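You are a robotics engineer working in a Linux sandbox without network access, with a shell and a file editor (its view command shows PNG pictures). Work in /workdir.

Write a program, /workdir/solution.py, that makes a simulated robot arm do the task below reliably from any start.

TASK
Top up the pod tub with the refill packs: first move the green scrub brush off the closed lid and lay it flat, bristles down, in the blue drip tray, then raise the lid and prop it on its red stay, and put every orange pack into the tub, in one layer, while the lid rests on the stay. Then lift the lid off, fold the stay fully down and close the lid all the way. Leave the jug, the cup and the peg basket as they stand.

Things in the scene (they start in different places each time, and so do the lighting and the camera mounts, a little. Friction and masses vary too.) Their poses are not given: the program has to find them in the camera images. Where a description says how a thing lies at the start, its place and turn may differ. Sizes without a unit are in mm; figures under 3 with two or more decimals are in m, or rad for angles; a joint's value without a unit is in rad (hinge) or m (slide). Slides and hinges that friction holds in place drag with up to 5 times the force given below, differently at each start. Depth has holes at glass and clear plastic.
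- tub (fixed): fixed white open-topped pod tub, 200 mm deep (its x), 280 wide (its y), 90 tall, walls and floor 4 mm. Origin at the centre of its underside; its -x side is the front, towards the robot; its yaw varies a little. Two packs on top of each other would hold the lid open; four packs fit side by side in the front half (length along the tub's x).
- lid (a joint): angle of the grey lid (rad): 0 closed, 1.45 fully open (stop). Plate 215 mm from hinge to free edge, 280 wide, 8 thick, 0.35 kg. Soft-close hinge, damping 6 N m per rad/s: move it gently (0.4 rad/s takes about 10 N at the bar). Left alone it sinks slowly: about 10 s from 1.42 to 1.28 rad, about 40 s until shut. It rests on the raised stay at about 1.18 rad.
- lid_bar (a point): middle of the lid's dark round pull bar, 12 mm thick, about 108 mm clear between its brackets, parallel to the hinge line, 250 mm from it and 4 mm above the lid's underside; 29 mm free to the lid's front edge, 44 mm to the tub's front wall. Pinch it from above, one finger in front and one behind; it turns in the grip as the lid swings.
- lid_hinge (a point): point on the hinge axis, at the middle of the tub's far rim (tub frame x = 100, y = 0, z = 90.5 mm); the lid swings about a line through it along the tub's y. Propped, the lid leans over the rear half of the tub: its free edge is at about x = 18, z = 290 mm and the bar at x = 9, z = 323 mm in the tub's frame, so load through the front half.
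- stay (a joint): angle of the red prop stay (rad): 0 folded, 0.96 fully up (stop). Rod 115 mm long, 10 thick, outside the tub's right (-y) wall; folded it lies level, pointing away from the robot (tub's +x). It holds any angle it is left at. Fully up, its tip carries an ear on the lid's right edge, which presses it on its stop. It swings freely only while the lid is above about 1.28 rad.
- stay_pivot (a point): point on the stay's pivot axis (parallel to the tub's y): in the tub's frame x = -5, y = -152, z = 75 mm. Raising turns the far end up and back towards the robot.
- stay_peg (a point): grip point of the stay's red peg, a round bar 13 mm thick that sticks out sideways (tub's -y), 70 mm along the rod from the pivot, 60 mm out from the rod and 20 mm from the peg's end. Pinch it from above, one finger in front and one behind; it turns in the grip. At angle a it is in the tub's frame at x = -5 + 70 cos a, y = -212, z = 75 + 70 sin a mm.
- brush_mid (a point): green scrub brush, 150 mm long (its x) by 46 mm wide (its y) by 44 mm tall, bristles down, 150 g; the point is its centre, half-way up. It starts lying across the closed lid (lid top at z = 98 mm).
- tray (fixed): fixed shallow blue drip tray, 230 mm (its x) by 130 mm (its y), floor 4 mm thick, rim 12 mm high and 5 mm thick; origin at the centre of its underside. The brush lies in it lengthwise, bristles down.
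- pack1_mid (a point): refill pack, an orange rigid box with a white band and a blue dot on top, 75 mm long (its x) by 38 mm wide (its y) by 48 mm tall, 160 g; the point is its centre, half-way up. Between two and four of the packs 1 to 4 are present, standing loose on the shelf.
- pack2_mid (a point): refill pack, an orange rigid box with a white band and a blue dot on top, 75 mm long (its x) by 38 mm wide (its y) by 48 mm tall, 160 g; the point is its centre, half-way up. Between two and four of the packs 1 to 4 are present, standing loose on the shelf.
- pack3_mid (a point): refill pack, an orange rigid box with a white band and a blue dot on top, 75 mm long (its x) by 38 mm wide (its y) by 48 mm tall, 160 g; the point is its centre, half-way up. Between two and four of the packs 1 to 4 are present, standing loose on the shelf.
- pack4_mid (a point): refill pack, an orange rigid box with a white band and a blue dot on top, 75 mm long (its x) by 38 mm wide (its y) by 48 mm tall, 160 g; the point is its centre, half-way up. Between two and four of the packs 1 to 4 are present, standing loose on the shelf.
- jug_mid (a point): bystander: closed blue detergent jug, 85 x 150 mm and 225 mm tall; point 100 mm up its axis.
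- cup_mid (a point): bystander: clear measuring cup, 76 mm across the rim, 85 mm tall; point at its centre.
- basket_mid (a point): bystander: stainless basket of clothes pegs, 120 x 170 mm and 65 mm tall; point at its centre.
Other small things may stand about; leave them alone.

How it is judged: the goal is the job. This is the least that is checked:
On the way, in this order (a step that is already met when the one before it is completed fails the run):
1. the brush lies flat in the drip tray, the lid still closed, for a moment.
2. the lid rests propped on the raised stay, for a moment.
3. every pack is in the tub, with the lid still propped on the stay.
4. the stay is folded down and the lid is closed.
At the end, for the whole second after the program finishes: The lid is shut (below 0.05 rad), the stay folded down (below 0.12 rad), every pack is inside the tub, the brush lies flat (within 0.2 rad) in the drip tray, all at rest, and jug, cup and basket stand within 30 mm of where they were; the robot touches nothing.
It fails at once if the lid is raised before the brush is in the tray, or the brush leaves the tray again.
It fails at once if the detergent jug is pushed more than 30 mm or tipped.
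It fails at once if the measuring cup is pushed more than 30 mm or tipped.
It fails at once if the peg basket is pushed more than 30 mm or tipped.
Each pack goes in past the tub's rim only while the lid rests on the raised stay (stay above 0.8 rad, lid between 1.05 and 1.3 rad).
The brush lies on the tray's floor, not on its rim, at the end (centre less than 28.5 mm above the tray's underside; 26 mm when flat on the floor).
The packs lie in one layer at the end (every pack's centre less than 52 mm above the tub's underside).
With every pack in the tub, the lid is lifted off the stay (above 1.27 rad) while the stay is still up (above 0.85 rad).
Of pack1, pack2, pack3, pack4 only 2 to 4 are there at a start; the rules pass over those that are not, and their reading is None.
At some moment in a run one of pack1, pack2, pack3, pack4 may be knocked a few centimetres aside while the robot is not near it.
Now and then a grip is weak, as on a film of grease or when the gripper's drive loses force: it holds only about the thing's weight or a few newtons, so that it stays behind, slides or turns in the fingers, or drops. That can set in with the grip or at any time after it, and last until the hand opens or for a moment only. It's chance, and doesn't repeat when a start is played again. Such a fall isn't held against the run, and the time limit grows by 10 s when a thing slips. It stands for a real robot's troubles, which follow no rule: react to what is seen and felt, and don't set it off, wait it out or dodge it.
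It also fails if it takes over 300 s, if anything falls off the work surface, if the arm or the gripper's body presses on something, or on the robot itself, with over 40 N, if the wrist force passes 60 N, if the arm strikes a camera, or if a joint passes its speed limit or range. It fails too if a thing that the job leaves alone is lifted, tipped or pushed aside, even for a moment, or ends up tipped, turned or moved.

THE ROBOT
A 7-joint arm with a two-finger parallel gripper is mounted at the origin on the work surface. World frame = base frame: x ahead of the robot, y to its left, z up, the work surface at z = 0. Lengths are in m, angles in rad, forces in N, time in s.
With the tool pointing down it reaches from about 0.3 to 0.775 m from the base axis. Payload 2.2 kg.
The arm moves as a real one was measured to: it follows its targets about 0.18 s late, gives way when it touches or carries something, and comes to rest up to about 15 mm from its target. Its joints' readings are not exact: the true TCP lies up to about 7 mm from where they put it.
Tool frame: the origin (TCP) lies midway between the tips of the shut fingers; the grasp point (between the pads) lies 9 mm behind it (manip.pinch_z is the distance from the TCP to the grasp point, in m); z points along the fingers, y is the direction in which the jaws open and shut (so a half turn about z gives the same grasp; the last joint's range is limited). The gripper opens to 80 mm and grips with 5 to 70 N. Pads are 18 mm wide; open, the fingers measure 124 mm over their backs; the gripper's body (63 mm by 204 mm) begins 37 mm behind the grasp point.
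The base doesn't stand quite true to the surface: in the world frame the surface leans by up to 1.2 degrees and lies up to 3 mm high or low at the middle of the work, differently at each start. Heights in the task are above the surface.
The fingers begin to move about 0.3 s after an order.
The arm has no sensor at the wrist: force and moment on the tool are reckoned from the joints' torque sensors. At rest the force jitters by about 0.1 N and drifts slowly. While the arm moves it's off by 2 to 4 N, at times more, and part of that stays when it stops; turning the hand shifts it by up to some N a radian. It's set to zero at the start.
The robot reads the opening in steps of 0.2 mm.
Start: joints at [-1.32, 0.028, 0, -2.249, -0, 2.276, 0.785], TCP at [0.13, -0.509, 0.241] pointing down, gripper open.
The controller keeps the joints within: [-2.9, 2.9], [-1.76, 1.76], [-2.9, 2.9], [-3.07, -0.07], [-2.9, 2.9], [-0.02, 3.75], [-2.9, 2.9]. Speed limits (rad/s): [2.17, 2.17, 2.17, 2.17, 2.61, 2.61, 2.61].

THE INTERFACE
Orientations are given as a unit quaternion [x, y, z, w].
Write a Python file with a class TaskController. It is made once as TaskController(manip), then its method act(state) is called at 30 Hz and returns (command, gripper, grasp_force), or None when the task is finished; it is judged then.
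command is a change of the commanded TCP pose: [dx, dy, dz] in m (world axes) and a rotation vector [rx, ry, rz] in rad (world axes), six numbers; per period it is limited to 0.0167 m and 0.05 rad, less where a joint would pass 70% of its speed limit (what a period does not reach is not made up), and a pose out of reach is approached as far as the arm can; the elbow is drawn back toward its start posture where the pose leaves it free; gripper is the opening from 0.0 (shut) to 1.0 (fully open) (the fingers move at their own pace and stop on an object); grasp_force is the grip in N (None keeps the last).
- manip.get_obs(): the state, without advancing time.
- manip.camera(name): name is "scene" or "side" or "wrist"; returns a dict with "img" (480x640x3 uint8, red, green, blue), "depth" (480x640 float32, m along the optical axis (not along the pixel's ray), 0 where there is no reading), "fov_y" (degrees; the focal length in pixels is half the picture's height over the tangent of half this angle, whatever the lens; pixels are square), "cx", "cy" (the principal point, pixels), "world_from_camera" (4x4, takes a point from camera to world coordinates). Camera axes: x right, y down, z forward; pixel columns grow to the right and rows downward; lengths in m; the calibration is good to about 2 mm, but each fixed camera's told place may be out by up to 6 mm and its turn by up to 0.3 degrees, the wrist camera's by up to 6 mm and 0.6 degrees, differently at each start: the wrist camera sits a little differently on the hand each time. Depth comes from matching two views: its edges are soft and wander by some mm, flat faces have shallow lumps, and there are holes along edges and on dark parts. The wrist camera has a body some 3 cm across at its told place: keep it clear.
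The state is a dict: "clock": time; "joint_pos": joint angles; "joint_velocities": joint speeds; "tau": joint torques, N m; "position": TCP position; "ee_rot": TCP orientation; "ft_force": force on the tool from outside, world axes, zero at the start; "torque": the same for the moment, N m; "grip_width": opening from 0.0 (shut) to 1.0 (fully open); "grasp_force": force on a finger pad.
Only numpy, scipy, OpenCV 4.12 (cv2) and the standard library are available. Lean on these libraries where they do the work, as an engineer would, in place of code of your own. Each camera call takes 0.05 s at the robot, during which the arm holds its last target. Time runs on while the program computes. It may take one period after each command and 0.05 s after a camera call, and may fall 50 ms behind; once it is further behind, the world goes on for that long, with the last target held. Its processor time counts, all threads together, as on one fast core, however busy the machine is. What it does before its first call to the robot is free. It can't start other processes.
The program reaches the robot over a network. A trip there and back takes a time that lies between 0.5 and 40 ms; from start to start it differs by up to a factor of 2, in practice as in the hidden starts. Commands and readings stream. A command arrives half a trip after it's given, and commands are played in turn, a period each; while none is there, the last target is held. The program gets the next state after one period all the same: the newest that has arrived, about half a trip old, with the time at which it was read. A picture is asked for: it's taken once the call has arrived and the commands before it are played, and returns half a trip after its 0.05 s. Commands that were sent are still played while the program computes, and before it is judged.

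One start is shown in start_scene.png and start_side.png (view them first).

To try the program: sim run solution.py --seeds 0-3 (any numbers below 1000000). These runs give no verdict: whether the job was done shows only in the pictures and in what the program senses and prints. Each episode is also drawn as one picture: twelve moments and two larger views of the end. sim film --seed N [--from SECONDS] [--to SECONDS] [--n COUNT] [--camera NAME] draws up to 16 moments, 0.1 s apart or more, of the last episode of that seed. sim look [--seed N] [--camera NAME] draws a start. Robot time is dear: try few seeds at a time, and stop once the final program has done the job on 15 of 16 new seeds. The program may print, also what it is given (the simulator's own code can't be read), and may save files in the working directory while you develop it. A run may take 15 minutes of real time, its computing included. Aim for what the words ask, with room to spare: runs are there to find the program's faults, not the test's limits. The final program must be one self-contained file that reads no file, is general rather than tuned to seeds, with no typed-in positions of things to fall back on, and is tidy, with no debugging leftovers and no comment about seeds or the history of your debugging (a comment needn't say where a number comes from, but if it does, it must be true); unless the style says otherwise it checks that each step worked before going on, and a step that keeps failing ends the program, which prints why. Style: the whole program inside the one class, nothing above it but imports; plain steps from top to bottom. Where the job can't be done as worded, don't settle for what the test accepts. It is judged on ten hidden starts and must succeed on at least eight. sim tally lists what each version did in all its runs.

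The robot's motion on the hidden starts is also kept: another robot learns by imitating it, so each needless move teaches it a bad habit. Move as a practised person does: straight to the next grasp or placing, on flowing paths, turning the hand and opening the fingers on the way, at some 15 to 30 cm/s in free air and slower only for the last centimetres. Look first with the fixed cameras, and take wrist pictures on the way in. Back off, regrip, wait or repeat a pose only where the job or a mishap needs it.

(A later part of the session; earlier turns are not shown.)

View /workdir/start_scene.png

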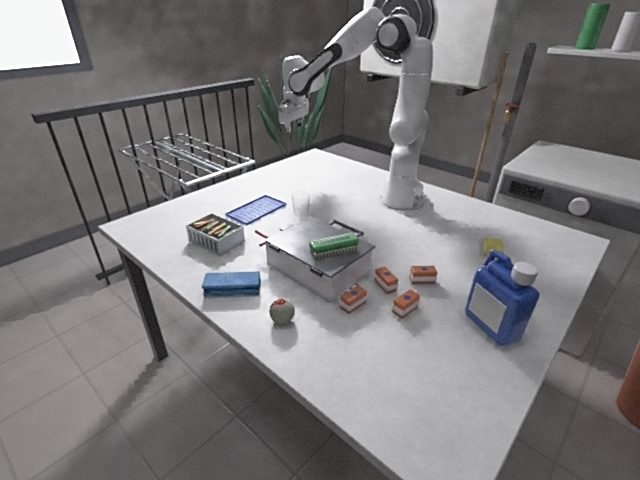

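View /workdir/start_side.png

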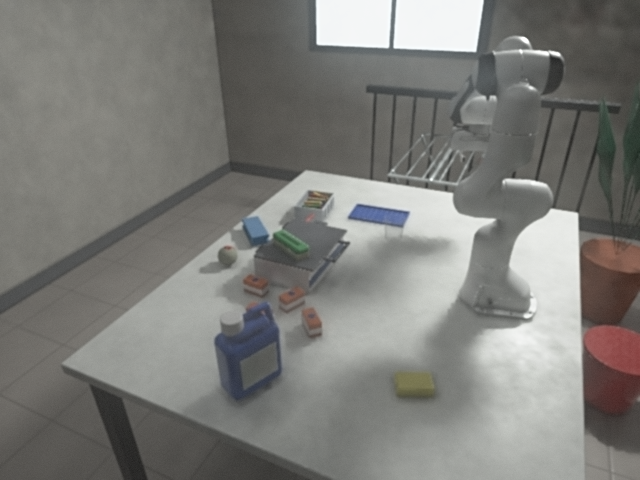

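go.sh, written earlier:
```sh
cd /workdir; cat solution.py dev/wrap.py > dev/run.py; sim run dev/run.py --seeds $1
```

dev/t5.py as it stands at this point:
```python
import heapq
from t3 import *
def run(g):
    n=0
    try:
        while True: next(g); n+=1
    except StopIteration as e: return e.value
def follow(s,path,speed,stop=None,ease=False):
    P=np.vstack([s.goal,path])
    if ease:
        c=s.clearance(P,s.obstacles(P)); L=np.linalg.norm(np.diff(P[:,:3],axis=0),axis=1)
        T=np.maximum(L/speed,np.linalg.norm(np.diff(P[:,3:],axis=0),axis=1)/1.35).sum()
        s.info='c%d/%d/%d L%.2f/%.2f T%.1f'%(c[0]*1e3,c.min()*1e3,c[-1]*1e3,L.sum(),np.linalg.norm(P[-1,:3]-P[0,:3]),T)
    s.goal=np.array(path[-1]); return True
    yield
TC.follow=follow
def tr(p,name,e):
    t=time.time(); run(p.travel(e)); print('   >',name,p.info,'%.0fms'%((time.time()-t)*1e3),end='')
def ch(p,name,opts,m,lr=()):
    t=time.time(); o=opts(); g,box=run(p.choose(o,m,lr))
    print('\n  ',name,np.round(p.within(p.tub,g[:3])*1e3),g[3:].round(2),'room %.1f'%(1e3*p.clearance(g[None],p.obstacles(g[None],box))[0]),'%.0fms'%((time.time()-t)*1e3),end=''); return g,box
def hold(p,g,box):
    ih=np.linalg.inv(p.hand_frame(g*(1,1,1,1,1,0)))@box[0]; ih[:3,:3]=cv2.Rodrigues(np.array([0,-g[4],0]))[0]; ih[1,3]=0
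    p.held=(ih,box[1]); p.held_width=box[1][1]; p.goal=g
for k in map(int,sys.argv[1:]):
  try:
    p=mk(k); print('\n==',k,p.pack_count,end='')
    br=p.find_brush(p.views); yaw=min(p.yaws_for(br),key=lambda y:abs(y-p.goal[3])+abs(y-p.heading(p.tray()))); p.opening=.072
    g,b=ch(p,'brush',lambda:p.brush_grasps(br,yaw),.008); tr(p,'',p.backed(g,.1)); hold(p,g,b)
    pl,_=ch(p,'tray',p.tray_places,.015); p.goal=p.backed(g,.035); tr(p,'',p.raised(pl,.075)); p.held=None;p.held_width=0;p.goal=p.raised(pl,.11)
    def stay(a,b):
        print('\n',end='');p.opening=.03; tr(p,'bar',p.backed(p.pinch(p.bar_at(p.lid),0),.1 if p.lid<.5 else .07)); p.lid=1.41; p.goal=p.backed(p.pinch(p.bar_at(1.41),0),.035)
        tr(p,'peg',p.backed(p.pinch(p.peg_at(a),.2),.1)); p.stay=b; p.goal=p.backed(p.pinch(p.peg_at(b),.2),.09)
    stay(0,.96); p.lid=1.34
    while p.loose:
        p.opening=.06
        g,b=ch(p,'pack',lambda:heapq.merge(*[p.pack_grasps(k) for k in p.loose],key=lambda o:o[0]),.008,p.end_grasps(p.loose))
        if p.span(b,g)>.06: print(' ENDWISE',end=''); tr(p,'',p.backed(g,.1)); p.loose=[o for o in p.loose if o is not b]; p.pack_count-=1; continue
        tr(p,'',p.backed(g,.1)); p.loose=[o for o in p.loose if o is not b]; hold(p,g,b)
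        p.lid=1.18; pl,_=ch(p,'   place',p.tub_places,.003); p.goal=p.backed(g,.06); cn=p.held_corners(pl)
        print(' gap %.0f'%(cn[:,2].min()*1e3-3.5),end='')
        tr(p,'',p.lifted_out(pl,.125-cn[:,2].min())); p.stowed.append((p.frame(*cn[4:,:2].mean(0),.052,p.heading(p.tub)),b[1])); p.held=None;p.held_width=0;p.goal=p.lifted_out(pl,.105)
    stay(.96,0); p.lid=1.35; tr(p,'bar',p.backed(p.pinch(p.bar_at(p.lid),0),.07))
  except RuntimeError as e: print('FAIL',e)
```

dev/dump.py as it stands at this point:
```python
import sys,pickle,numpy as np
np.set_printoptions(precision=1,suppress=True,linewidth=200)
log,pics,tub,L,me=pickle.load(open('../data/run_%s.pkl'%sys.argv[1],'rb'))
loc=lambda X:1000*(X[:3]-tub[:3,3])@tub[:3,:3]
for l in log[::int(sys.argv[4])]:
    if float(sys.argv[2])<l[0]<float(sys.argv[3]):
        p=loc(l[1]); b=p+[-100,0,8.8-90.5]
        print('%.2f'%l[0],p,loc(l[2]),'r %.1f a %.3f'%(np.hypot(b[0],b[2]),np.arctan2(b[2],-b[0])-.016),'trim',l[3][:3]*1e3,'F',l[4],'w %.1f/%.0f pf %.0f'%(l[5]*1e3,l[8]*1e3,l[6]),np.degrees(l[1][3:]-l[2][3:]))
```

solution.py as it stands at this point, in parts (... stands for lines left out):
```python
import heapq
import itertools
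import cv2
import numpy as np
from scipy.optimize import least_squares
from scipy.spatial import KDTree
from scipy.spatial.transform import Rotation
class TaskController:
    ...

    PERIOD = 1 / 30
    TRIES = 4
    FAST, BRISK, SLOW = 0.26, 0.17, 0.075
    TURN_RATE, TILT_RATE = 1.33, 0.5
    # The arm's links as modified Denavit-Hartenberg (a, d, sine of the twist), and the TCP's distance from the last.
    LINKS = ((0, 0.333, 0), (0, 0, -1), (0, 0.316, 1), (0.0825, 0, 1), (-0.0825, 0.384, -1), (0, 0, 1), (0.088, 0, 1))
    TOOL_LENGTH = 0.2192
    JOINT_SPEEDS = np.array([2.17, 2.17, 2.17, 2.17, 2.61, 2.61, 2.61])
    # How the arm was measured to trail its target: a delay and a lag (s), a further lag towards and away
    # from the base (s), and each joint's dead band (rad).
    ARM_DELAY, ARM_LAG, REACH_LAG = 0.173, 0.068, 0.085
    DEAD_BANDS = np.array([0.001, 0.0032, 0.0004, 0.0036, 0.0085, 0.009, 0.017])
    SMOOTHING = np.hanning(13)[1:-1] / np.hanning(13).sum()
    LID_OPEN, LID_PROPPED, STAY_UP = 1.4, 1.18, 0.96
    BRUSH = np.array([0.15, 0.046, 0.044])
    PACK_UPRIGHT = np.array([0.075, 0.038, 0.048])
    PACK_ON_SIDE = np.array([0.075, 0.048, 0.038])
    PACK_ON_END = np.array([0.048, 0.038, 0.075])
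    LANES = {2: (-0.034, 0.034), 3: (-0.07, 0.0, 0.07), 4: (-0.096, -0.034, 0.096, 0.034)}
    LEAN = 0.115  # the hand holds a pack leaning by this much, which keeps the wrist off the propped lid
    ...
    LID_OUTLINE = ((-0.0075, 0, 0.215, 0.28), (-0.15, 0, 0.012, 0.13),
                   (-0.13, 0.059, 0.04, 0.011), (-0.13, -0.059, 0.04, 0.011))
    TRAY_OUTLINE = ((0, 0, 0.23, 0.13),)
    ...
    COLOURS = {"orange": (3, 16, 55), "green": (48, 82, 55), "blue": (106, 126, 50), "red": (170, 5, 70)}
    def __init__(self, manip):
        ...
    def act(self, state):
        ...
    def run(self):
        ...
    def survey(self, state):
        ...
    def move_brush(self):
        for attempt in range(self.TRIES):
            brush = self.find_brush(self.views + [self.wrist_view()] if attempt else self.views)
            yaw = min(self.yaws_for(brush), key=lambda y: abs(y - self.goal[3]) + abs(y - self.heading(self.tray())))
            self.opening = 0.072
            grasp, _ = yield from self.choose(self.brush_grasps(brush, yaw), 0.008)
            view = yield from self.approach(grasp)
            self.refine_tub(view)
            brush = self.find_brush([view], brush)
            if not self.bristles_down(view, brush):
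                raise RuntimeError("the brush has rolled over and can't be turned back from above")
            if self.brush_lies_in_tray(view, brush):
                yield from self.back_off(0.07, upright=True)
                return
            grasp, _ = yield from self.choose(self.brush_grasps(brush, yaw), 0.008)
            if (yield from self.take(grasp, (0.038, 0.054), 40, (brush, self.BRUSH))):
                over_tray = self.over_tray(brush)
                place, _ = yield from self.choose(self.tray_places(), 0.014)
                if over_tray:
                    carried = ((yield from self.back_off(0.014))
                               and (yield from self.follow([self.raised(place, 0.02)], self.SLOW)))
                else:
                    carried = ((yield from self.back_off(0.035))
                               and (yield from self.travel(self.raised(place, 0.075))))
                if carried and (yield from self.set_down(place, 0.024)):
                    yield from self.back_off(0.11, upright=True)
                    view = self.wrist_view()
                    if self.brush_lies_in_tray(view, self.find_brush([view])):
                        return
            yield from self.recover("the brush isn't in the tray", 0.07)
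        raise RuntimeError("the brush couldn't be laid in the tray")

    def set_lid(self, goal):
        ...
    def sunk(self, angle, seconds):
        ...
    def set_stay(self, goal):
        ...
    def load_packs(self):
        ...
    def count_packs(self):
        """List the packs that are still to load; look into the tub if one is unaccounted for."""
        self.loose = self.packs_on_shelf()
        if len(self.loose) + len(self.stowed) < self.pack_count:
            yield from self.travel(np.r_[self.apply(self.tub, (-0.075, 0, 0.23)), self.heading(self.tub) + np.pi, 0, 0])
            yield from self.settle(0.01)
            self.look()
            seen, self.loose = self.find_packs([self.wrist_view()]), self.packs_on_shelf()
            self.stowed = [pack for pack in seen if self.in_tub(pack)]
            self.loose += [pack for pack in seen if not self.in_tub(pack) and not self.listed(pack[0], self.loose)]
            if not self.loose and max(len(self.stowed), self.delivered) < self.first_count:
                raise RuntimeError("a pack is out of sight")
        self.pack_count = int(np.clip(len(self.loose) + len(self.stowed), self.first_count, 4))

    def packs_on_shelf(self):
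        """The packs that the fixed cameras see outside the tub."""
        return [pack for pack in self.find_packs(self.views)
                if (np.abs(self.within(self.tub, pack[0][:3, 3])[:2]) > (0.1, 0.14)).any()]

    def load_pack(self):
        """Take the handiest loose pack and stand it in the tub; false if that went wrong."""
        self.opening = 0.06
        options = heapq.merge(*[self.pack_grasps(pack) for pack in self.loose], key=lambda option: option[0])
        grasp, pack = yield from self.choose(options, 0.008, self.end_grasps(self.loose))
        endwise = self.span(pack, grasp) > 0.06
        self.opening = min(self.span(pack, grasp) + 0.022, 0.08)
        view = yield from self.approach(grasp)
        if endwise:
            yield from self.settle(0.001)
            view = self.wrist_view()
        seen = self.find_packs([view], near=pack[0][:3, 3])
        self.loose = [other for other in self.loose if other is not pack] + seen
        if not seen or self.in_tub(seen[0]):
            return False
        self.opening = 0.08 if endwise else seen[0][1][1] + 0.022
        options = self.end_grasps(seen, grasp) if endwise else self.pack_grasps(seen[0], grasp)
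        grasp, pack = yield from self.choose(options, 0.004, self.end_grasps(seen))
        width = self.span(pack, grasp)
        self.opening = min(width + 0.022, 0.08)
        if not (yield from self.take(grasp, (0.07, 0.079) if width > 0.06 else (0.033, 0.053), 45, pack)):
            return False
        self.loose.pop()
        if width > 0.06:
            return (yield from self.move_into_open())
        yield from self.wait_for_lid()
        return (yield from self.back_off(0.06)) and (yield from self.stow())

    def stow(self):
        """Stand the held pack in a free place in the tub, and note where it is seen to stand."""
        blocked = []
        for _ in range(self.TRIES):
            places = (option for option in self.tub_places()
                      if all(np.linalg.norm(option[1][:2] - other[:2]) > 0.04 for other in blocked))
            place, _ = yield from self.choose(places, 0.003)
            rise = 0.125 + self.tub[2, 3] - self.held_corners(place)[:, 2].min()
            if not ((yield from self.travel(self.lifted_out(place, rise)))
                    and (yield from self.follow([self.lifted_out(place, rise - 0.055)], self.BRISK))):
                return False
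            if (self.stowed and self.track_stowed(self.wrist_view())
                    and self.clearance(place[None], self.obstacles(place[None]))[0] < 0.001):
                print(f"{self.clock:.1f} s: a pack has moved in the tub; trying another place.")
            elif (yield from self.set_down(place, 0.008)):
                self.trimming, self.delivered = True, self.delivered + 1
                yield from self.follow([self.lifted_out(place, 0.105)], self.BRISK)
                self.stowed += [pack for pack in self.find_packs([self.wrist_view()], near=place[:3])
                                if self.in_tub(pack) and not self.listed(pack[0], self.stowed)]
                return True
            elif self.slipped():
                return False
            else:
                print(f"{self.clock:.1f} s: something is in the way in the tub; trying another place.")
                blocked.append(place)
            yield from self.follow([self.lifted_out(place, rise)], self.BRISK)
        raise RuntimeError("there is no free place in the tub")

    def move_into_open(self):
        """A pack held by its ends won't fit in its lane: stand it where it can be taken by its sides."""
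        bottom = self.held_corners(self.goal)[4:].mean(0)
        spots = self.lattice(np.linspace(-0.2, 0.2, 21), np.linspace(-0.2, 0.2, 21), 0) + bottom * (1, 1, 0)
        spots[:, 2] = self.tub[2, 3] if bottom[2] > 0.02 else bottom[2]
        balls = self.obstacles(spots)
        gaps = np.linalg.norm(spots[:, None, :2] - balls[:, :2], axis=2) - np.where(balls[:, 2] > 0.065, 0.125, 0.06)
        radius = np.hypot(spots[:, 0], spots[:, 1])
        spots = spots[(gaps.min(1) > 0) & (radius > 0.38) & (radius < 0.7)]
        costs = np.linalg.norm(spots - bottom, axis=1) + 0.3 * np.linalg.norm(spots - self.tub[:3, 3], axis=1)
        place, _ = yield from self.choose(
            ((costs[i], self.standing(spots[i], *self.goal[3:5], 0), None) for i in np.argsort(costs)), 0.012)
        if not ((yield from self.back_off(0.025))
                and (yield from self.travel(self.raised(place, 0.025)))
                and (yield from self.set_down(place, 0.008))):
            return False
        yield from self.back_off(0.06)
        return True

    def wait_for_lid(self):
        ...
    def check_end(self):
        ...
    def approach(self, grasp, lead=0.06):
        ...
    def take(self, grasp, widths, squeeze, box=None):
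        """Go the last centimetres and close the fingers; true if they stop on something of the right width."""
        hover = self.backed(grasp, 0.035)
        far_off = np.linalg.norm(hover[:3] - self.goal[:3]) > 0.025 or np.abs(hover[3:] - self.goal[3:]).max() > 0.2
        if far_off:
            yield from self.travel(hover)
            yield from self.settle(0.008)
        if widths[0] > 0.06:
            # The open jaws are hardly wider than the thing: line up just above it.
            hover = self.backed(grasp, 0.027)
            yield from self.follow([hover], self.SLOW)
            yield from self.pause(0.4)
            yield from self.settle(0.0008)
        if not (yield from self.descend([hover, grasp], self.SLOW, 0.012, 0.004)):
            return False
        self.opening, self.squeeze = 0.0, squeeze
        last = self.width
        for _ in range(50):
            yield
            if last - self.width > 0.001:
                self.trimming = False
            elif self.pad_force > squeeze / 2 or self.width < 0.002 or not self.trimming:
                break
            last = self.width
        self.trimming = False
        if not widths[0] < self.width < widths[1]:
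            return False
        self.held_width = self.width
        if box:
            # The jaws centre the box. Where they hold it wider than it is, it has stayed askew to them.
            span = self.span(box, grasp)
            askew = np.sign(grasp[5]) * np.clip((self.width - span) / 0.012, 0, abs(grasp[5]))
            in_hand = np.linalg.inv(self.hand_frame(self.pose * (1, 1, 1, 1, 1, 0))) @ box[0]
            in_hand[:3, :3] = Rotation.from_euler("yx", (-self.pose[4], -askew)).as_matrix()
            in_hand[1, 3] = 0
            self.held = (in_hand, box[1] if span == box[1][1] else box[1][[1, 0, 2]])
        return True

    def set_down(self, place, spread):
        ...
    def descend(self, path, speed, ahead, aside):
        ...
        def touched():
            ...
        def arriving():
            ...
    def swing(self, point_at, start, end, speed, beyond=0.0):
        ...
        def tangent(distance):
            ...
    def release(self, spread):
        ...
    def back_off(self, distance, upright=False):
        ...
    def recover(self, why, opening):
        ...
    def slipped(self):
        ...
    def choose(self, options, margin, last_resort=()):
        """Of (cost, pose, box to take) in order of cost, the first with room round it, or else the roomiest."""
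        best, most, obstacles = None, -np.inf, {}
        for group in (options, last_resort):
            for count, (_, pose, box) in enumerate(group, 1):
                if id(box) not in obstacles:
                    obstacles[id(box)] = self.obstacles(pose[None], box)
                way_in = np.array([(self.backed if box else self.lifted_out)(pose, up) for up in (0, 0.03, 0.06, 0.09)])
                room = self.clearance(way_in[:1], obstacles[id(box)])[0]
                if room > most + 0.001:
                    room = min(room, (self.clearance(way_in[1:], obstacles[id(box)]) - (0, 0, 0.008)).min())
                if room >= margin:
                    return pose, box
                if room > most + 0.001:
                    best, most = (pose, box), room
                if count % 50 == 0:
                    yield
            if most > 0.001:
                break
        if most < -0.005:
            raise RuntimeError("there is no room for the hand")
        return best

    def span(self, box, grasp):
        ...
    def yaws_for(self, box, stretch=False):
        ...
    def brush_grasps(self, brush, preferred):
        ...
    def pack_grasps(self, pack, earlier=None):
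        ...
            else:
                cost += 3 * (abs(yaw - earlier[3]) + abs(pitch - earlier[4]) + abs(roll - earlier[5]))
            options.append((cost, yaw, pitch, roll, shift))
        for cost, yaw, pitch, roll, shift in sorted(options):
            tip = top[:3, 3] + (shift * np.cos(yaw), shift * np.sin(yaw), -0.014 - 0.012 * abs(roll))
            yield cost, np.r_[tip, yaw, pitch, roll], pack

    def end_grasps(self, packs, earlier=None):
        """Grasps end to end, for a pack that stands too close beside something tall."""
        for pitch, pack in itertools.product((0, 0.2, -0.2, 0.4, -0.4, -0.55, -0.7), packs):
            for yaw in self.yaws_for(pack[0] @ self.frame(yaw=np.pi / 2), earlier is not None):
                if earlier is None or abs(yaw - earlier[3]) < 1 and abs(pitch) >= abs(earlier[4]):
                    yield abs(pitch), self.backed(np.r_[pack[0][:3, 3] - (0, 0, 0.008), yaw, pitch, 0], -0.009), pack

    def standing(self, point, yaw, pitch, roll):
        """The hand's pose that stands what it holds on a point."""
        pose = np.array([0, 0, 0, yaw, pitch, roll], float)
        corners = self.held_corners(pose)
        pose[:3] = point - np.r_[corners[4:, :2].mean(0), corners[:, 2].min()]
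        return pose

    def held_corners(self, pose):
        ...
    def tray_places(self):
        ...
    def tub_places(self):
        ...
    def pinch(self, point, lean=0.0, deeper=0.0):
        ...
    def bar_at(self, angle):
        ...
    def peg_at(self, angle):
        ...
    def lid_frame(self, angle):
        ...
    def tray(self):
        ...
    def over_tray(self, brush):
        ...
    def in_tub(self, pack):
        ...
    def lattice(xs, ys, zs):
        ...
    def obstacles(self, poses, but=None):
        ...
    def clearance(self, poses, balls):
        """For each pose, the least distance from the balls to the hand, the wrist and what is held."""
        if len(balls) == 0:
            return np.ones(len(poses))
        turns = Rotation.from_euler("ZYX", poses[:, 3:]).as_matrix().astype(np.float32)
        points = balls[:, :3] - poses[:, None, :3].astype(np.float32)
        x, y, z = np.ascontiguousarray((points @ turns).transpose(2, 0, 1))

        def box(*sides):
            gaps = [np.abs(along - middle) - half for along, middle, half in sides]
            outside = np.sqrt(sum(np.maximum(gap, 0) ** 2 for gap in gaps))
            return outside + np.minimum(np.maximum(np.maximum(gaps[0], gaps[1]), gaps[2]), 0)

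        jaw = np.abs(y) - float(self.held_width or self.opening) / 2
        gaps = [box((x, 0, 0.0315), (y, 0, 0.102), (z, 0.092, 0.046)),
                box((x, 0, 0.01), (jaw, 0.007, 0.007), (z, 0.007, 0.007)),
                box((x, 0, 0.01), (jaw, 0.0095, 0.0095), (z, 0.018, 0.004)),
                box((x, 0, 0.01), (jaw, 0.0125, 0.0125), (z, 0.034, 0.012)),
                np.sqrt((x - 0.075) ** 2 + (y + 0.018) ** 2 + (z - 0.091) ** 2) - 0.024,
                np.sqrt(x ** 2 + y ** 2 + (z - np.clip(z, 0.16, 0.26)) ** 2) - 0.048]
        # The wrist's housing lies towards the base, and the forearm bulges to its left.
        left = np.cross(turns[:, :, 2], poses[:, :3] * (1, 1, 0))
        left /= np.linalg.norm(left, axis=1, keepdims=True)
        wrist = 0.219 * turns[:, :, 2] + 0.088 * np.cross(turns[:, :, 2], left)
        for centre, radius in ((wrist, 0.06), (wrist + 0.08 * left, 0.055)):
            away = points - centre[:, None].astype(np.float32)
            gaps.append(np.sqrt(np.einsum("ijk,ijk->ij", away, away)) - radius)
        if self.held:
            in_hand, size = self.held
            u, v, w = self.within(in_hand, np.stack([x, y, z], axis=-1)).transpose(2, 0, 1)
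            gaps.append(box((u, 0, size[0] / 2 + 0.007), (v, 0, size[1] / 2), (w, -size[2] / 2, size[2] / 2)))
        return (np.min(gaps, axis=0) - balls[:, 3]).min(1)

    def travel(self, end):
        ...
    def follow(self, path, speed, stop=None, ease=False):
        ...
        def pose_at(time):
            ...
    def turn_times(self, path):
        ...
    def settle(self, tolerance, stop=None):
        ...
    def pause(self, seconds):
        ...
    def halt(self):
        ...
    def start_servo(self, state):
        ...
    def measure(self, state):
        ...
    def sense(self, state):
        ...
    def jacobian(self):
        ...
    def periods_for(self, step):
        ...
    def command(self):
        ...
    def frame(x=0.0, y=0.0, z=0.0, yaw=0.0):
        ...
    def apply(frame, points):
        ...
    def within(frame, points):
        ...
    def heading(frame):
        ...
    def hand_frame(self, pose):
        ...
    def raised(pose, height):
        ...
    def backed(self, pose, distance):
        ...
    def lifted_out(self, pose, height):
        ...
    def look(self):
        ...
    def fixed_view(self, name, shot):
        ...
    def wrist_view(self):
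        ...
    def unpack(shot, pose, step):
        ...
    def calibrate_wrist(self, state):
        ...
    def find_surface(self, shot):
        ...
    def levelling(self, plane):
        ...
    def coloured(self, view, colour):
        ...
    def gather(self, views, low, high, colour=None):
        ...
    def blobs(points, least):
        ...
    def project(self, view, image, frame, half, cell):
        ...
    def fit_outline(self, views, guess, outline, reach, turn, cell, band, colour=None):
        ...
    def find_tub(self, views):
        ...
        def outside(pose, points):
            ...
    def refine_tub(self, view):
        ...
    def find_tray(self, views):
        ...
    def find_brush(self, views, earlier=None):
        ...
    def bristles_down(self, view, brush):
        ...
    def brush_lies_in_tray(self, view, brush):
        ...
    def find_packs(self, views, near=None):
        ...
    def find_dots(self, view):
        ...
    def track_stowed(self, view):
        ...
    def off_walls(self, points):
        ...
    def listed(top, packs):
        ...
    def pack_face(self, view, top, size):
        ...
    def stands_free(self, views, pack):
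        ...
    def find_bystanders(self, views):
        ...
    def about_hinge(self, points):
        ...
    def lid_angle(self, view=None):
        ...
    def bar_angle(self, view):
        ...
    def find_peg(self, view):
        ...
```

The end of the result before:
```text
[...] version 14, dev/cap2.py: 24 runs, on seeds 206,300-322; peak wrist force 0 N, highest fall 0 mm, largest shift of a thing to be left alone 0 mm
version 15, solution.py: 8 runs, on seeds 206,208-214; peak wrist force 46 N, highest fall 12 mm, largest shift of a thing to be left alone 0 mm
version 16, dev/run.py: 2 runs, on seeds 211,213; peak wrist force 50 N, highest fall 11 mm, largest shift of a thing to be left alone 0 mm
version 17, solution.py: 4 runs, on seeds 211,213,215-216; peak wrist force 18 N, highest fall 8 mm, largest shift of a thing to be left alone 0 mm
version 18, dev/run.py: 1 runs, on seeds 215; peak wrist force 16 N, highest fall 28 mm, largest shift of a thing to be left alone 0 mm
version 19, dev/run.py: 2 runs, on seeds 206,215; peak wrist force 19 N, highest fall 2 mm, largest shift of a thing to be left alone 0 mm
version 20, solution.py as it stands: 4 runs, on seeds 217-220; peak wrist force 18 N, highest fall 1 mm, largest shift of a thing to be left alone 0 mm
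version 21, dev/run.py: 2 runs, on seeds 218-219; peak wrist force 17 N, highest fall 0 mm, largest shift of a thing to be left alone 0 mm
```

```bash
cd /workdir/dev; python3 dump.py 5813_409 45.3 47 3 | sed 's/r [0-9. ]*a [-0-9.]* //'; cat > t17.py <<'E'
import sys; sys.argv=['x']
exec(open('t5.py').read().split('for k in map')[0])
import pickle
def reach(p,g):
    H=p.hand_frame(g); z=H[:3,2]; l=np.cross(z,g[:3]*(1,1,0)); l/=np.linalg.norm(l); return np.linalg.norm(g[:3]+.219*z+.088*np.cross(z,l)-(0,0,.333))
ims=[]
for f in ('6040_583','5813_409'):
    log=pickle.load(open('../data/run_%s.pkl'%f,'rb'))[0]; fx=pickle.load(open('../data/fix_%s.pkl'%f,'rb'))
    p=mk(0); print([(round(l[0]),round(float(reach(p,l[1])),3),round(l[7][3],2),round(float(np.linalg.norm((l[1]-l[2])[:3])*1e3))) for l in log[::30] if l[0]>35])
    p.tub=fx[-1][2]; p.bystanders=fx[-1][3]; p.views=[fx[-2][1],fx[-1][1]]; p.loose=p.packs_on_shelf(); top=p.loose[0][0]; print(top[:3,3],np.hypot(*top[:2,3]),p.heading(top),np.arctan2(top[1,3],top[0,3]), log[-1][2])
    im=np.full((600,600,3),255,np.uint8); px=lambda c:np.c_[300-(c[:,1]-top[1,3])*1500,300-(c[:,0]-top[0,3])*1500].astype(np.int32)
    B=p.bystanders+p.tub[:3,3]
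    for q,z in sorted(zip(px(B).tolist(),B[:,2]),key=lambda a:-a[1]): cv2.circle(im,tuple(q),4,(int(255-z*1000),0,int(z*1000)),-1)
    cv2.polylines(im,[px(p.apply(top,np.array([[1,1,0],[1,-1,0],[-1,-1,0],[-1,1,0]])*[.0375,.019,0]))],True,(0,160,0),2); ims.append(im)
cv2.imwrite('w.png',np.hstack(ims))
E
python3 t17.py | sed 's/np.float64//g'
```

View /workdir/dev/w.png

```text
45.38 [-46.  337.7 124.4] [-41.1 403.6  92. ] trim [-3.   9.1  3.6] F [ 4.7 -1.2  2.3] w 59.9/60 pf 0 [-4.6 -2.8  3.2]
45.48 [-46.5 358.7 120.4] [-39.5 412.3  78.2] trim [-3.8  8.4  3.1] F [1.6 0.8 2.3] w 59.9/60 pf 0 [-2.8 -1.8  1.8]
45.58 [-46.1 374.3 114.6] [-37.9 420.9  64.4] trim [-4.4  7.2  2.6] F [3.4 0.  2.5] w 59.9/60 pf 0 [-1.1 -1.   1.1]
45.77 [-41.7 390.4  97.9] [-36.8 426.7  60. ] trim [-4.2  4.4  2.6] F [ 1.9 -1.3  3.1] w 59.9/60 pf 0 [-2.6 -0.4 -0.4]
45.87 [-40.  396.5  89.1] [-36.  431.6  54.8] trim [-3.8  1.9  2.8] F [ 3.6 -1.7  3.6] w 59.9/60 pf 0 [-3.8 -0.3 -1.1]
45.97 [-38.5 403.5  80.7] [-35.4 435.5  48.6] trim [-3.4  0.7  2.5] F [ 3.5 -1.3  4.3] w 59.9/60 pf 0 [-3.5 -0.2 -1.2]
46.07 [-38.9 412.8  71.6] [-34.8 439.4  42.4] trim [-3.5 -0.5  3.1] F [ 5.2 -1.9  2.1] w 59.9/60 pf 0 [-2.2 -0.  -1. ]
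46.17 [-40.9 422.3  63. ] [-34.3 443.3  36.3] trim [-4.8 -0.8  3.4] F [ 5.  -2.1  1.5] w 59.9/60 pf 0 [-0.3  0.2 -0.5]
46.27 [-41.3 429.   55.3] [-33.7 447.2  30.1] trim [-6.3 -0.8  2.9] F [ 5.3 -0.2  4. ] w 59.9/60 pf 0 [ 0.6  0.3 -0.3]
46.37 [-38.7 433.2  49.1] [-33.5 448.5  28.1] trim [-6.9 -1.1  2.5] F [ 4.9 -1.9  2. ] w 59.9/60 pf 0 [ 0.7  0.4 -0.2]
46.47 [-35.1 436.1  43.8] [-33.5 448.5  28.1] trim [-6.5 -1.7  2.6] F [ 5.  -1.8  3.1] w 59.9/60 pf 0 [ 0.6  0.5 -0. ]
46.57 [-32.6 439.4  38.8] [-32.6 439.4  44.6] trim [-5.8 -2.5  2.9] F [ 2.3 -4.2 12.9] w 60.1/60 pf 6 [0. 0. 0.]
46.67 [-30.7 444.2  39.1] [-32.6 439.4  61.8] trim [-4.9 -2.6  4.9] F [ 1.7 -2.4  7.6] w 60.1/60 pf 2 [-0.3  0.2 -0.1]
46.77 [-30.3 445.1  39.6] [-32.6 439.4  79. ] trim [-4.1 -2.6  7.4] F [ 1.6 -0.   4.5] w 60.1/60 pf 1 [-0.3  0.3 -0.1]
46.87 [-30.2 445.   39.6] [-32.6 439.4  96.1] trim [-3.7 -0.9  6.7] F [ 1.7 -0.5  4.7] w 60.1/60 pf 1 [-0.3  0.3 -0.1]
46.97 [-30.  445.   40.8] [-32.6 439.4 113.3] trim [-3.1  0.6  4.8] F [ 3.2 -2.2  1.6] w 59.9/60 pf 0 [-0.6  0.2 -0.2]
[(35, 0.426, (-2.35), 71), (36, 0.413, (-2.39), 79), (37, 0.603, (-1.63), 84), (38, 0.719, (-0.45), 71), (39, 0.72, (-0.42), 4), (40, 0.72, (-0.42), 11), (41, 0.72, (-0.43), 15), (42, 0.72, (-0.44), 16), (43, 0.72, (-0.44), 18), (44, 0.72, (-0.44), 19), (45, 0.72, (-0.45), 20), (46, 0.72, (-0.45), 20), (47, 0.72, (-0.45), 20), (48, 0.72, (-0.45), 21), (49, 0.72, (-0.45), 21)]
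[0.598 0.49  0.055] 0.773626150757902 1.0336625669829709 0.6865575691740193 [ 0.6    0.487  0.045 -0.34   0.4    0.   ]
[(36, 0.428, (-2.32), 96), (37, 0.486, (-2.11), 84), (38, 0.517, (-2.0), 25), (39, 0.52, (-1.98), 32), (40, 0.48, (-2.13), 97), (41, 0.426, (-2.33), 72), (42, 0.432, (-2.32), 19), (43, 0.443, (-2.28), 79), (44, 0.426, (-2.33), 102), (45, 0.492, (-2.09), 69), (47, 0.562, (-1.81), 6), (48, 0.551, (-1.85), 7), (49, 0.52, (-1.98), 32), (50, 0.523, (-1.97), 62)]
[0.543 0.478 0.051] 0.7234962755967526 0.5528892800141472 0.722252057693123 [ 0.427  0.448  0.136  3.055 -0.041 -0.236]
```

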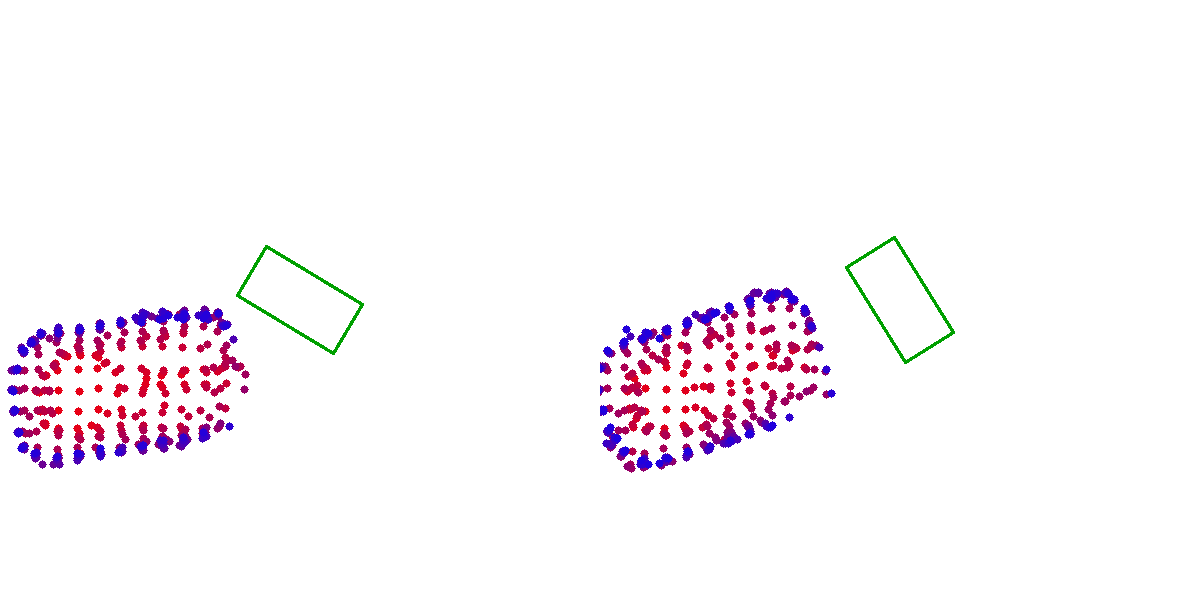

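```bash
cd /workdir/dev && cat > e.py <<'E'
exec(open('ed.py').read())
between('''        grasp, pack = yield from self.choose(options, 0.008, self.end_grasps''','''        yield from self.wait_for_lid()
''','''        grasp, pack = yield from self.choose(options, 0.008, self.awkward_grasps(self.loose))
        self.open_for(pack, grasp)
        view = yield from self.approach(grasp)
        awkward = self.is_awkward(pack, grasp)
        if awkward:
            yield from self.settle(0.001)
            view = self.wrist_view()
        seen = self.find_packs([view], near=pack[0][:3, 3])
        self.loose = [other for other in self.loose if other is not pack] + seen
        if not seen or self.in_tub(seen[0]):
            return False
        options = self.awkward_grasps(seen, grasp) if awkward else self.pack_grasps(seen[0], grasp)
        grasp, pack = yield from self.choose(options, 0.004, self.awkward_grasps(seen))
        self.open_for(pack, grasp)
        widths = (0.07, 0.079) if self.span(pack, grasp) > 0.06 else (0.033, 0.053)
        if not (yield from self.take(grasp, widths, 45, pack)):
            return False
        self.loose.pop()
        if self.is_awkward(pack, grasp):
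            return (yield from self.move_into_open())
''')
r('''"""A pack held by its ends won't fit in its lane: stand it where it can be taken by its sides."""''','''"""A pack held awkwardly won't go into its lane: stand it where it can be taken from above."""''')
r('''        place, _ = yield from self.choose(
            ((costs[i], self.standing(spots[i], *self.goal[3:5], 0), None) for i in np.argsort(costs)), 0.012)
''','''        angles = (*self.goal[3:5], -self.held[0][2, 1])
        place, _ = yield from self.choose(
            ((costs[i], self.standing(spots[i], *angles), None) for i in np.argsort(costs)), 0.012)
''')
between('''    def end_grasps(''','''    def standing(''','''    def awkward_grasps(self, packs, earlier=None):
        """For a pack close beside something tall or far out: the hand leaning well over, or across its ends."""
        options = []
        for pack in packs:
            top, stretch = pack[0], earlier is not None
            sides = itertools.product(self.yaws_for(top, stretch), (-0.55, 0.55, -0.75, 0.75),
                                      (0, -0.15, 0.15, -0.3, 0.3), (0, 0.018), (0,))
            ends = itertools.product(self.yaws_for(top @ self.frame(yaw=np.pi / 2), stretch),
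                                     (0, 0.2, -0.2, 0.4, -0.4, -0.55, -0.7), (0,), (0,), (1,))
            for yaw, pitch, roll, shift, cost in itertools.chain(sides, ends):
                cost += abs(pitch) + 1.5 * abs(roll) + 5 * shift
                cost += 3 * np.abs(earlier[3:] - (yaw, pitch, roll)).sum() if stretch else 0
                pads = top[:3, 3] + np.sign(pitch) * shift * np.array([np.cos(yaw), np.sin(yaw), 0]) - (0, 0, 0.009)
                options.append((cost, self.backed(np.r_[pads, yaw, pitch, roll], -self.manip.pinch_z), pack))
        yield from sorted(options, key=lambda option: option[0])

    def is_awkward(self, pack, grasp):
        return self.span(pack, grasp) > 0.06 or abs(grasp[4]) > 0.5

    def open_for(self, pack, grasp):
        self.opening = min(self.span(pack, grasp) + 0.022 + 0.02 * abs(grasp[5]), 0.08)

''')
r('''            if most > 0.001:
                break
''','''            if most > margin / 2:
                break
''')
r('''            yield from self.settle(0.008)
        if widths[0]''','''        if far_off or abs(grasp[5]) > 0.3:
            yield from self.settle(0.006)
        if widths[0]''')
r('''        """For each pose, the least distance from the balls to the hand, the wrist and what is held."""
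        if len(balls) == 0:
            return np.ones(len(poses))
''','''        """For each pose, the room left: from the balls and the surface, and to the end of the arm's reach."""
''')
r('''        return (np.min(gaps, axis=0) - balls[:, 3]).min(1)
''','''        up = turns[:, 2]
        lowest = np.minimum(up @ (0.075, -0.018, 0.091) - 0.024, np.abs(up) @ (-0.0315, -0.102, 0.046)) + poses[:, 2]
        stretch = np.linalg.norm(poses[:, :3] + wrist - (0, 0, self.LINKS[0][1]), axis=1)
        return np.min([(np.min(gaps, axis=0) - balls[:, 3]).min(1, initial=1), lowest - self.tub[2, 3],
                       self.WRIST_REACH - stretch], axis=0)
''')
r('''    TOOL_LENGTH = 0.2192
''','''    TOOL_LENGTH = 0.2192
    WRIST_REACH = 0.705  # from the shoulder, with the elbow still bent
''')
save()
E
python3 e.py; sed -i 's/end_grasps/awkward_grasps/; s/p.span(b,g)>.06/p.is_awkward(b,g)/' t5.py t5d.py; OMP_NUM_THREADS=1 python3 t5d.py $(seq 0 59) > t5.out; grep -E 'FAIL|ENDW' t5.out; grep -oE '(OVER )?c-?[0-9]+/-?[0-9]+/-?[0-9]+' t5.out | awk -F'[c/]' '{m=($2<$4?$2:$4); if(m>20)m=20; if($3<m-3 || /OVER/||$3<5)print}' | xargs; grep -E '(pack|brush|tray) .*room -?[0-7]\.' t5.out
cat > t18.py <<'E'
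import sys; sys.argv=['x']
exec(open('t5.py').read().split('for k in map')[0])
import pickle
for f in ('6040_583','5813_409'):
    fx=pickle.load(open('../data/fix_%s.pkl'%f,'rb'))
    p=mk(0); p.lid=1.18;p.stay=.96;p.opening=.06;p.tub=fx[-1][2]; p.bystanders=fx[-1][3]; p.views=[fx[-2][1],fx[-1][1]]; p.loose=p.packs_on_shelf()
    p.goal=np.r_[p.apply(p.tub,(-.04,0,.145)),p.heading(p.tub)+np.pi,.115,0]
    g,b=ch(p,'pack',lambda:heapq.merge(*[p.pack_grasps(k) for k in p.loose],key=lambda o:o[0]),.008,p.awkward_grasps(p.loose)); tr(p,'',p.backed(g,.1))
# knocked packs
rng=np.random.default_rng(1); import collections; C=collections.Counter()
for k in range(60):
    p=mk(k); p.lid=1.18;p.stay=.96;p.opening=.06; L=p.loose; B=p.bystanders+p.tub[:3,3]
    for b0 in L:
      for _ in range(3):
        a=rng.uniform(0,6.28); t=p.frame(.05*np.cos(a),.05*np.sin(a))@b0[0]@p.frame(yaw=rng.normal(0,.3))
        cs=p.apply(t,p.lattice(np.linspace(-.04,.04,5),(-.022,.022),0))
        if (abs(p.within(p.tub,cs)[:,:2])<(.1,.14)).all(1).any() or (abs(p.within(t,B))<(.04,.022,.03)).all(1).any(): continue
        p.loose=[(t,b0[1])]; p.goal=np.r_[p.apply(p.tub,(-.04,0,.145)),p.heading(p.tub)+np.pi,.115,0]
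        try:
            g,b=run(p.choose(p.pack_grasps(p.loose[0]),.008,p.awkward_grasps(p.loose))); room=p.clearance(g[None],p.obstacles(g[None],b))[0]
            C['end' if p.span(b,g)>.06 else 'lean' if abs(g[4])>.5 else 'normal',bool(room>.004)]+=1
            if room<.004: print('\n',k,p.within(p.tub,t[:3,3]),g[3:],room,end='')
            if p.is_awkward(b,g): run(p.travel(p.backed(g,.1)))
        except RuntimeError as e: C[str(e)]+=1; print('\n',k,p.within(p.tub,t[:3,3]),e,end='')
print('\n',C)
E
OMP_NUM_THREADS=1 python3 t18.py
```

```text
   pack [-174.  535.   31.] [ 0.04 -0.75  0.3 ] room 12.6 307ms ENDWISE   >  c10/10/68 L0.46/0.46 T2.4 36ms
   pack [-65. 421.  29.] [ 1.57 -0.55  0.  ] room 18.8 332ms ENDWISE   >  c10/10/73 L0.30/0.28 T1.3 50ms
   pack [-161.  585.   25.] [3.96 0.   0.  ] room 11.4 280ms ENDWISE   >  c14/14/29 L0.51/0.51 T2.0 41ms
c39/16/63
   pack [ 38. 202.  27.] [3.27 0.12 0.4 ] room 6.3 215ms   >  c18/18/26 L0.19/0.16 T0.7 47ms
   pack [ 82. 220.  23.] [3.36 0.12 0.4 ] room 6.3 192ms   >  c10/10/36 L0.25/0.20 T1.0 63ms
   pack [-124.  377.   28.] [ 1.02 -0.18  0.4 ] room 5.3 113ms   >  c10/10/39 L0.39/0.38 T1.5 49ms

   pack [ 33. 446.  32.] [ 1.03 -0.55  0.  ] room 8.4 123ms   >  c15/15/43 L0.45/0.41 T1.7 78ms
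   pack [-33. 445.  33.] [ 0.55 -0.75  0.  ] room 8.5 242ms   >  c15/15/53 L0.45/0.42 T2.0 78ms
 5 [0.094 0.184 0.046] [2.83  0.265 0.4  ] 8.540414273738861e-05
 34 [-0.002  0.172  0.05 ] [1.471 0.4   0.   ] 0.0039028783794492483
 35 [-0.036  0.455  0.043] there is no room for the hand
 Counter({('normal', True): 544, ('end', True): 9, ('lean', True): 5, ('normal', False): 1, ('end', False): 1, 'there is no room for the hand': 1})
```

```bash
cd /workdir; awk 'length>120{print FNR": "length}' solution.py; sh dev/go.sh 12,218,219 | grep -vE ' lid [0-9-]|peg|swing|tub moved|w 1[12]\.'; sim tally | tail -2
```

```text
seed 12: ran (92.33 s, 0.55 s of it while the program computed)
  peaks (forces smoothed over 0.04 s; joint_speed as a share of its limit): {'wrist_N': 18.02, 'joint_speed': 0.7}
  printed:
    5.0 take True [-19.7 -36.6 122.5] [-0.06  0.    0.  ] err [ 2.7 -0.9 -1.9] [ 0.006  0.    -0.012] w 45.6
    7.7 set True [ -39.2 -272.1   31. ] [-0.02  0.    0.27] err [3.5 0.3 2.6] dF [-0.3 -0.2  1.8]
    22.4 count 4 4 0 [([-154.2, 534.7, 45.5], 0.048), ([-146.4, 413.7, 46.6], 0.048), ([73.2, 415.1, 45.9], 0.048), ([-107.3, 233.6, 47.2], 0.048)]
    25.8   packs [([-142.5, 417.3, 46.5], 0.48, 0.048)] near [-146.4  413.7   46.6]
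    27.4 take True [-142.5  417.3   32.5] [0.41 0.12 0.  ] err [ 2.   1.1 -0.8] [-0.003 -0.003 -0.007] w 37.6
    32.6 set True [-37.3 -89.1  40.2] [3.07 0.12 0.21] err [ 3.5 -0.3  0.7] dF [-0.2  0.7 -0.1]
    33.3   packs [([-30.6, -94.2, 50.8], -0.04, 0.048)] near [-37.3 -89.1  40.2]
    33.3 count 4 3 1 [([-155.1, 535.9, 45.7], 0.048), ([72.4, 415.1, 46.4], 0.048), ([-106.4, 233.2, 49.0], 0.048), ([-82.2, -66.4, 71.3], 0.048)]
    36.0   packs [([71.6, 413.9, 48.3], 0.73, 0.048)] near [ 72.4 415.1  46.4]
    37.5 take True [ 71.6 413.9  34.3] [3.8  0.12 0.  ] err [ 2.   1.6 -0.3] [ 0.     0.003 -0.001] w 37.6
    41.8 set True [-39.1 -30.7  41. ] [3.07 0.17 0.1 ] err [ 4.5 -0.8  0.6] dF [-3.6  2.2  1.9]
    42.4   packs [([-36.3, -32.8, 51.1], -0.04, 0.048)] near [-39.1 -30.7  41. ]
    42.4 count 4 2 2 [([-154.9, 534.7, 45.1], 0.048), ([-106.1, 234.5, 49.1], 0.048), ([-69.9, -66.6, 62.2], 0.048)]
    44.1   packs [([-112.1, 234.9, 47.0], 0.21, 0.048)] near [-106.1  234.5   49.1]
    45.8 take True [-112.1  234.9   29.8] [3.28 0.12 0.27] err [0.6 0.5 0.8] [-0.007  0.007  0.003] w 40.7
    48.8 set True [-33.6  79.2  39.1] [ 3.07  0.12 -0.21] err [4.1 0.1 0.9] dF [ 1.2 -0.3  4.4]
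    49.4   packs [([-32.3, 98.0, 50.3], 0.05, 0.048)] near [-33.6  79.2  39.1]
    49.4 count 4 1 3 [([-153.1, 534.9, 46.9], 0.048)]
    55.0   packs [([-160.1, 536.1, 50.1], 0.09, 0.048)] near [-153.1  534.9   46.9]
    57.0 take True [-172.6  537.5   34.9] [ 0.02 -0.75  0.3 ] err [0.8 0.7 0.1] [-0.    -0.004  0.001] w 42.2
    58.9 set True [-167.   457.9   35.1] [ 0.02 -0.75  0.3 ] err [-1.2 -0.2  1.1] dF [-2.5 -0.8  0.9]
    59.3 count 4 1 3 [([-147.6, 461.9, 48.3], 0.048), ([-27.8, -95.7, 48.3], 0.048), ([-27.3, -26.1, 52.6], 0.048)]
    61.9   packs [([-154.1, 456.8, 48.2], 0.18, 0.048)] near [-147.6  461.9   48.3]
    64.5 take True [-154.1  456.8   34.2] [3.25 0.12 0.  ] err [ 1.1  0.5 -1.3] [0.    0.001 0.001] w 37.6
    68.4 set True [-33.8  30.8  38. ] [ 3.07  0.12 -0.1 ] err [ 4.2 -0.1  0.6] dF [-0.6  0.6  0.2]
    69.0   packs [([-32.9, 32.7, 50.7], -0.01, 0.048)] near [-33.8  30.8  38. ]
    69.0 count 4 0 4 []
    Done at 90.8 s: brush in the tray, 4 packs in the tub, stay folded, lid shut.
    file 5896_-589
seed 218: ran (75.15 s, 0.33 s of it while the program computed)
  peaks (forces smoothed over 0.04 s; joint_speed as a share of its limit): {'wrist_N': 16.89, 'joint_speed': 0.69}
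  printed:
    5.3 take True [ -2.2  37.4 122.2] [-1.02  0.    0.  ] err [ 0.9 -0.9 -3.1] [-0.002 -0.014 -0.006] w 45.6
    9.2 set True [-177.8 -516.    25.4] [0. 0. 0.] err [ 2.8 -1.2  2.5] dF [1.  1.1 1.9]
    24.4 count 3 3 0 [([-19.3, 302.7, 47.6], 0.048), ([-141.8, 364.2, 47.2], 0.048), ([-25.9, 447.4, 49.5], 0.048)]
    27.8   packs [([-15.8, 303.8, 47.4], -1.7, 0.048)] near [-19.3 302.7  47.6]
    29.4 take True [-15.8 303.8  33.4] [1.47 0.12 0.  ] err [1.7 1.8 0.6] [-0.014  0.004 -0.007] w 37.6
    34.4 set True [-36.8 -62.8  41.3] [3.18 0.12 0.21] err [3.4 0.8 1.4] dF [ 1.9 -0.3  3.9]
    35.0   packs [([-31.6, -63.7, 51.6], -0.04, 0.048)] near [-36.8 -62.8  41.3]
    35.0 count 3 2 1 [([-141.5, 363.7, 51.4], 0.048), ([-27.6, 445.4, 48.2], 0.048)]
    37.3   packs [([-138.2, 367.7, 46.5], 1.42, 0.048)] near [-141.5  363.7   51.4]
    38.9 take True [-138.2  367.7   32.5] [1.45 0.12 0.  ] err [1.2 1.5 0.7] [ 0.    -0.001 -0.001] w 37.6
    42.7 set True [-36.7   0.   38.3] [3.18 0.12 0.  ] err [2.8 0.4 2.3] dF [-2.   0.3 -0.2]
    43.4   packs [([-33.0, 0.7, 51.5], -0.02, 0.048)] near [-36.7   0.   38.3]
    43.4 count 3 1 2 [([-25.0, 448.4, 48.4], 0.048), ([-54.1, -19.9, 53.0], 0.048)]
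    45.5   packs [([-34.0, 449.1, 46.9], 0.63, 0.048)] near [-25.  448.4  48.4]
    47.6 take True [-34.  449.1  28.1] [ 3.81  0.42 -0.4 ] err [1.8 0.8 0.2] [-0.004  0.004 -0.002] w 45.1
    51.1 set True [-30.8  82.   43.6] [ 3.18  0.17 -0.21] err [2.2 2.  3.2] dF [ 0.9 -1.7  0. ]
    51.8   packs [([-30.1, 80.6, 51.3], -0.08, 0.048)] near [-30.8  82.   43.6]
    51.8 count 3 0 3 []
    Done at 73.7 s: brush in the tray, 3 packs in the tub, stay folded, lid shut.
    file 5813_409
seed 219: ran (77.56 s, 0.37 s of it while the program computed)
  peaks (forces smoothed over 0.04 s; joint_speed as a share of its limit): {'wrist_N': 17.54, 'joint_speed': 0.65}
  printed:
    5.3 take True [ -4.  -46.3 123.2] [1.13 0.   0.  ] err [ 1.3 -0.7 -3.3] [-0.001  0.008 -0.003] w 45.6
    8.8 set True [ -94.2 -492.4   24.8] [-0.25  0.    0.  ] err [ 2.9 -1.3  3.2] dF [-2.5  1.5 -0.8]
    24.0 count 2 2 0 [([-114.1, 322.3, 46.4], 0.048), ([29.5, 441.6, 46.5], 0.048)]
    27.1   packs [([-114.2, 326.0, 46.5], 1.21, 0.048)] near [-114.1  322.3   46.4]
    28.7 take True [-114.2  326.    32.5] [1.31 0.12 0.  ] err [ 0.2 -0.  -0.4] [-0.006  0.005 -0.011] w 37.6
    33.9 set True [-34.8 -30.7  39. ] [3.24 0.12 0.1 ] err [3.5 0.  1.4] dF [0.  0.4 1.6]
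    34.5   packs [([-33.1, -31.9, 51.2], -0.03, 0.048)] near [-34.8 -30.7  39. ]
    34.5 count 2 1 1 [([25.7, 439.1, 47.1], 0.048), ([-72.5, -14.0, 55.2], 0.048)]
    38.1   packs [([23.9, 446.3, 49.9], 1.14, 0.048)] near [ 25.7 439.1  47.1]
    40.8 take True [ 25.9 450.5  33.4] [ 1.23 -0.55  0.  ] err [1.8 1.  0.2] [-0.001 -0.004 -0.001] w 37.6
    42.9 set True [ -3.4 352.8  33.6] [ 1.23 -0.55 -0.  ] err [-2.8 -2.5  0.6] dF [ 1.1 -1.   1.1]
    45.4 count 2 1 1 []
    48.0   packs [([-4.8, 344.8, 48.0], 1.13, 0.048)] near [ -8.1 345.5  47.4]
    49.5 take True [ -4.8 344.8  34. ] [1.22 0.12 0.  ] err [1.3 1.4 0.7] [-0.    -0.001 -0.001] w 37.6
    53.4 set True [-36.8  30.5  39.9] [ 3.24  0.12 -0.1 ] err [4.1 1.6 1.1] dF [-3.   0.9 -0.3]
    54.1   packs [([-32.0, 32.5, 50.9], 0.01, 0.048)] near [-36.8  30.5  39.9]
    54.1 count 2 0 2 []
    Done at 76.0 s: brush in the tray, 2 packs in the tub, stay folded, lid shut.
    file 6040_583
seed 12 drawn, picture: /workdir/pics/film_112_12.png
seed 218 drawn, picture: /workdir/pics/film_112_218.png
seed 219 drawn, picture: /workdir/pics/film_112_219.png
3 run
version 22, dev/run.py: 3 runs, on seeds 12,218-219; peak wrist force 18 N, highest fall 5 mm, largest shift of a thing to be left alone 0 mm
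The program as it stands hasn't run.
```

```bash
cd /workdir/dev && cat > e.py <<'E'
exec(open('ed.py').read())
r('''        """List the packs that are still to load; look into the tub if one is unaccounted for."""
        self.loose = self.packs_on_shelf()
''','''        """List the packs still to load. If one is missing, look under the hand, and then into the tub."""
        self.loose = self.packs_on_shelf(self.views)
        if len(self.loose) + len(self.stowed) < self.pack_count:
            seen = self.packs_on_shelf([self.wrist_view()])
            self.loose += [pack for pack in seen if not self.listed(pack[0], self.loose)]
''')
r("self.packs_on_shelf()","self.packs_on_shelf(self.views)",2)
r('''    def packs_on_shelf(self):
        """The packs that the fixed cameras see outside the tub."""
        return [pack for pack in self.find_packs(self.views)''','''    def packs_on_shelf(self, views):
        return [pack for pack in self.find_packs(views)''')
save()
E
python3 e.py; cd ..; awk 'length>120{print FNR": "length}' solution.py; sim run solution.py --seeds 221-224 | grep -v drawn
```

```text
seed 221: ran (74.43 s, 0.14 s of it while the program computed)
  peaks (forces smoothed over 0.04 s; joint_speed as a share of its limit): {'wrist_N': 16.41, 'joint_speed': 0.69}
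  printed:
    Done at 72.9 s: brush in the tray, 3 packs in the tub, stay folded, lid shut.
seed 222: ran (73.88 s, 0.17 s of it while the program computed)
  peaks (forces smoothed over 0.04 s; joint_speed as a share of its limit): {'wrist_N': 15.67, 'joint_speed': 0.69}
  printed:
    Done at 72.4 s: brush in the tray, 3 packs in the tub, stay folded, lid shut.
seed 223: ran (74.47 s, 0.15 s of it while the program computed)
  peaks (forces smoothed over 0.04 s; joint_speed as a share of its limit): {'wrist_N': 16.07, 'joint_speed': 0.58}
  printed:
    47.7 s: a pack has moved in the tub; trying another place.
    Done at 73.0 s: brush in the tray, 3 packs in the tub, stay folded, lid shut.
seed 224: ran (73.51 s, 0.15 s of it while the program computed)
  peaks (forces smoothed over 0.04 s; joint_speed as a share of its limit): {'wrist_N': 15.48, 'joint_speed': 0.69}
  printed:
    Done at 72.0 s: brush in the tray, 3 packs in the tub, stay folded, lid shut.
4 run
```

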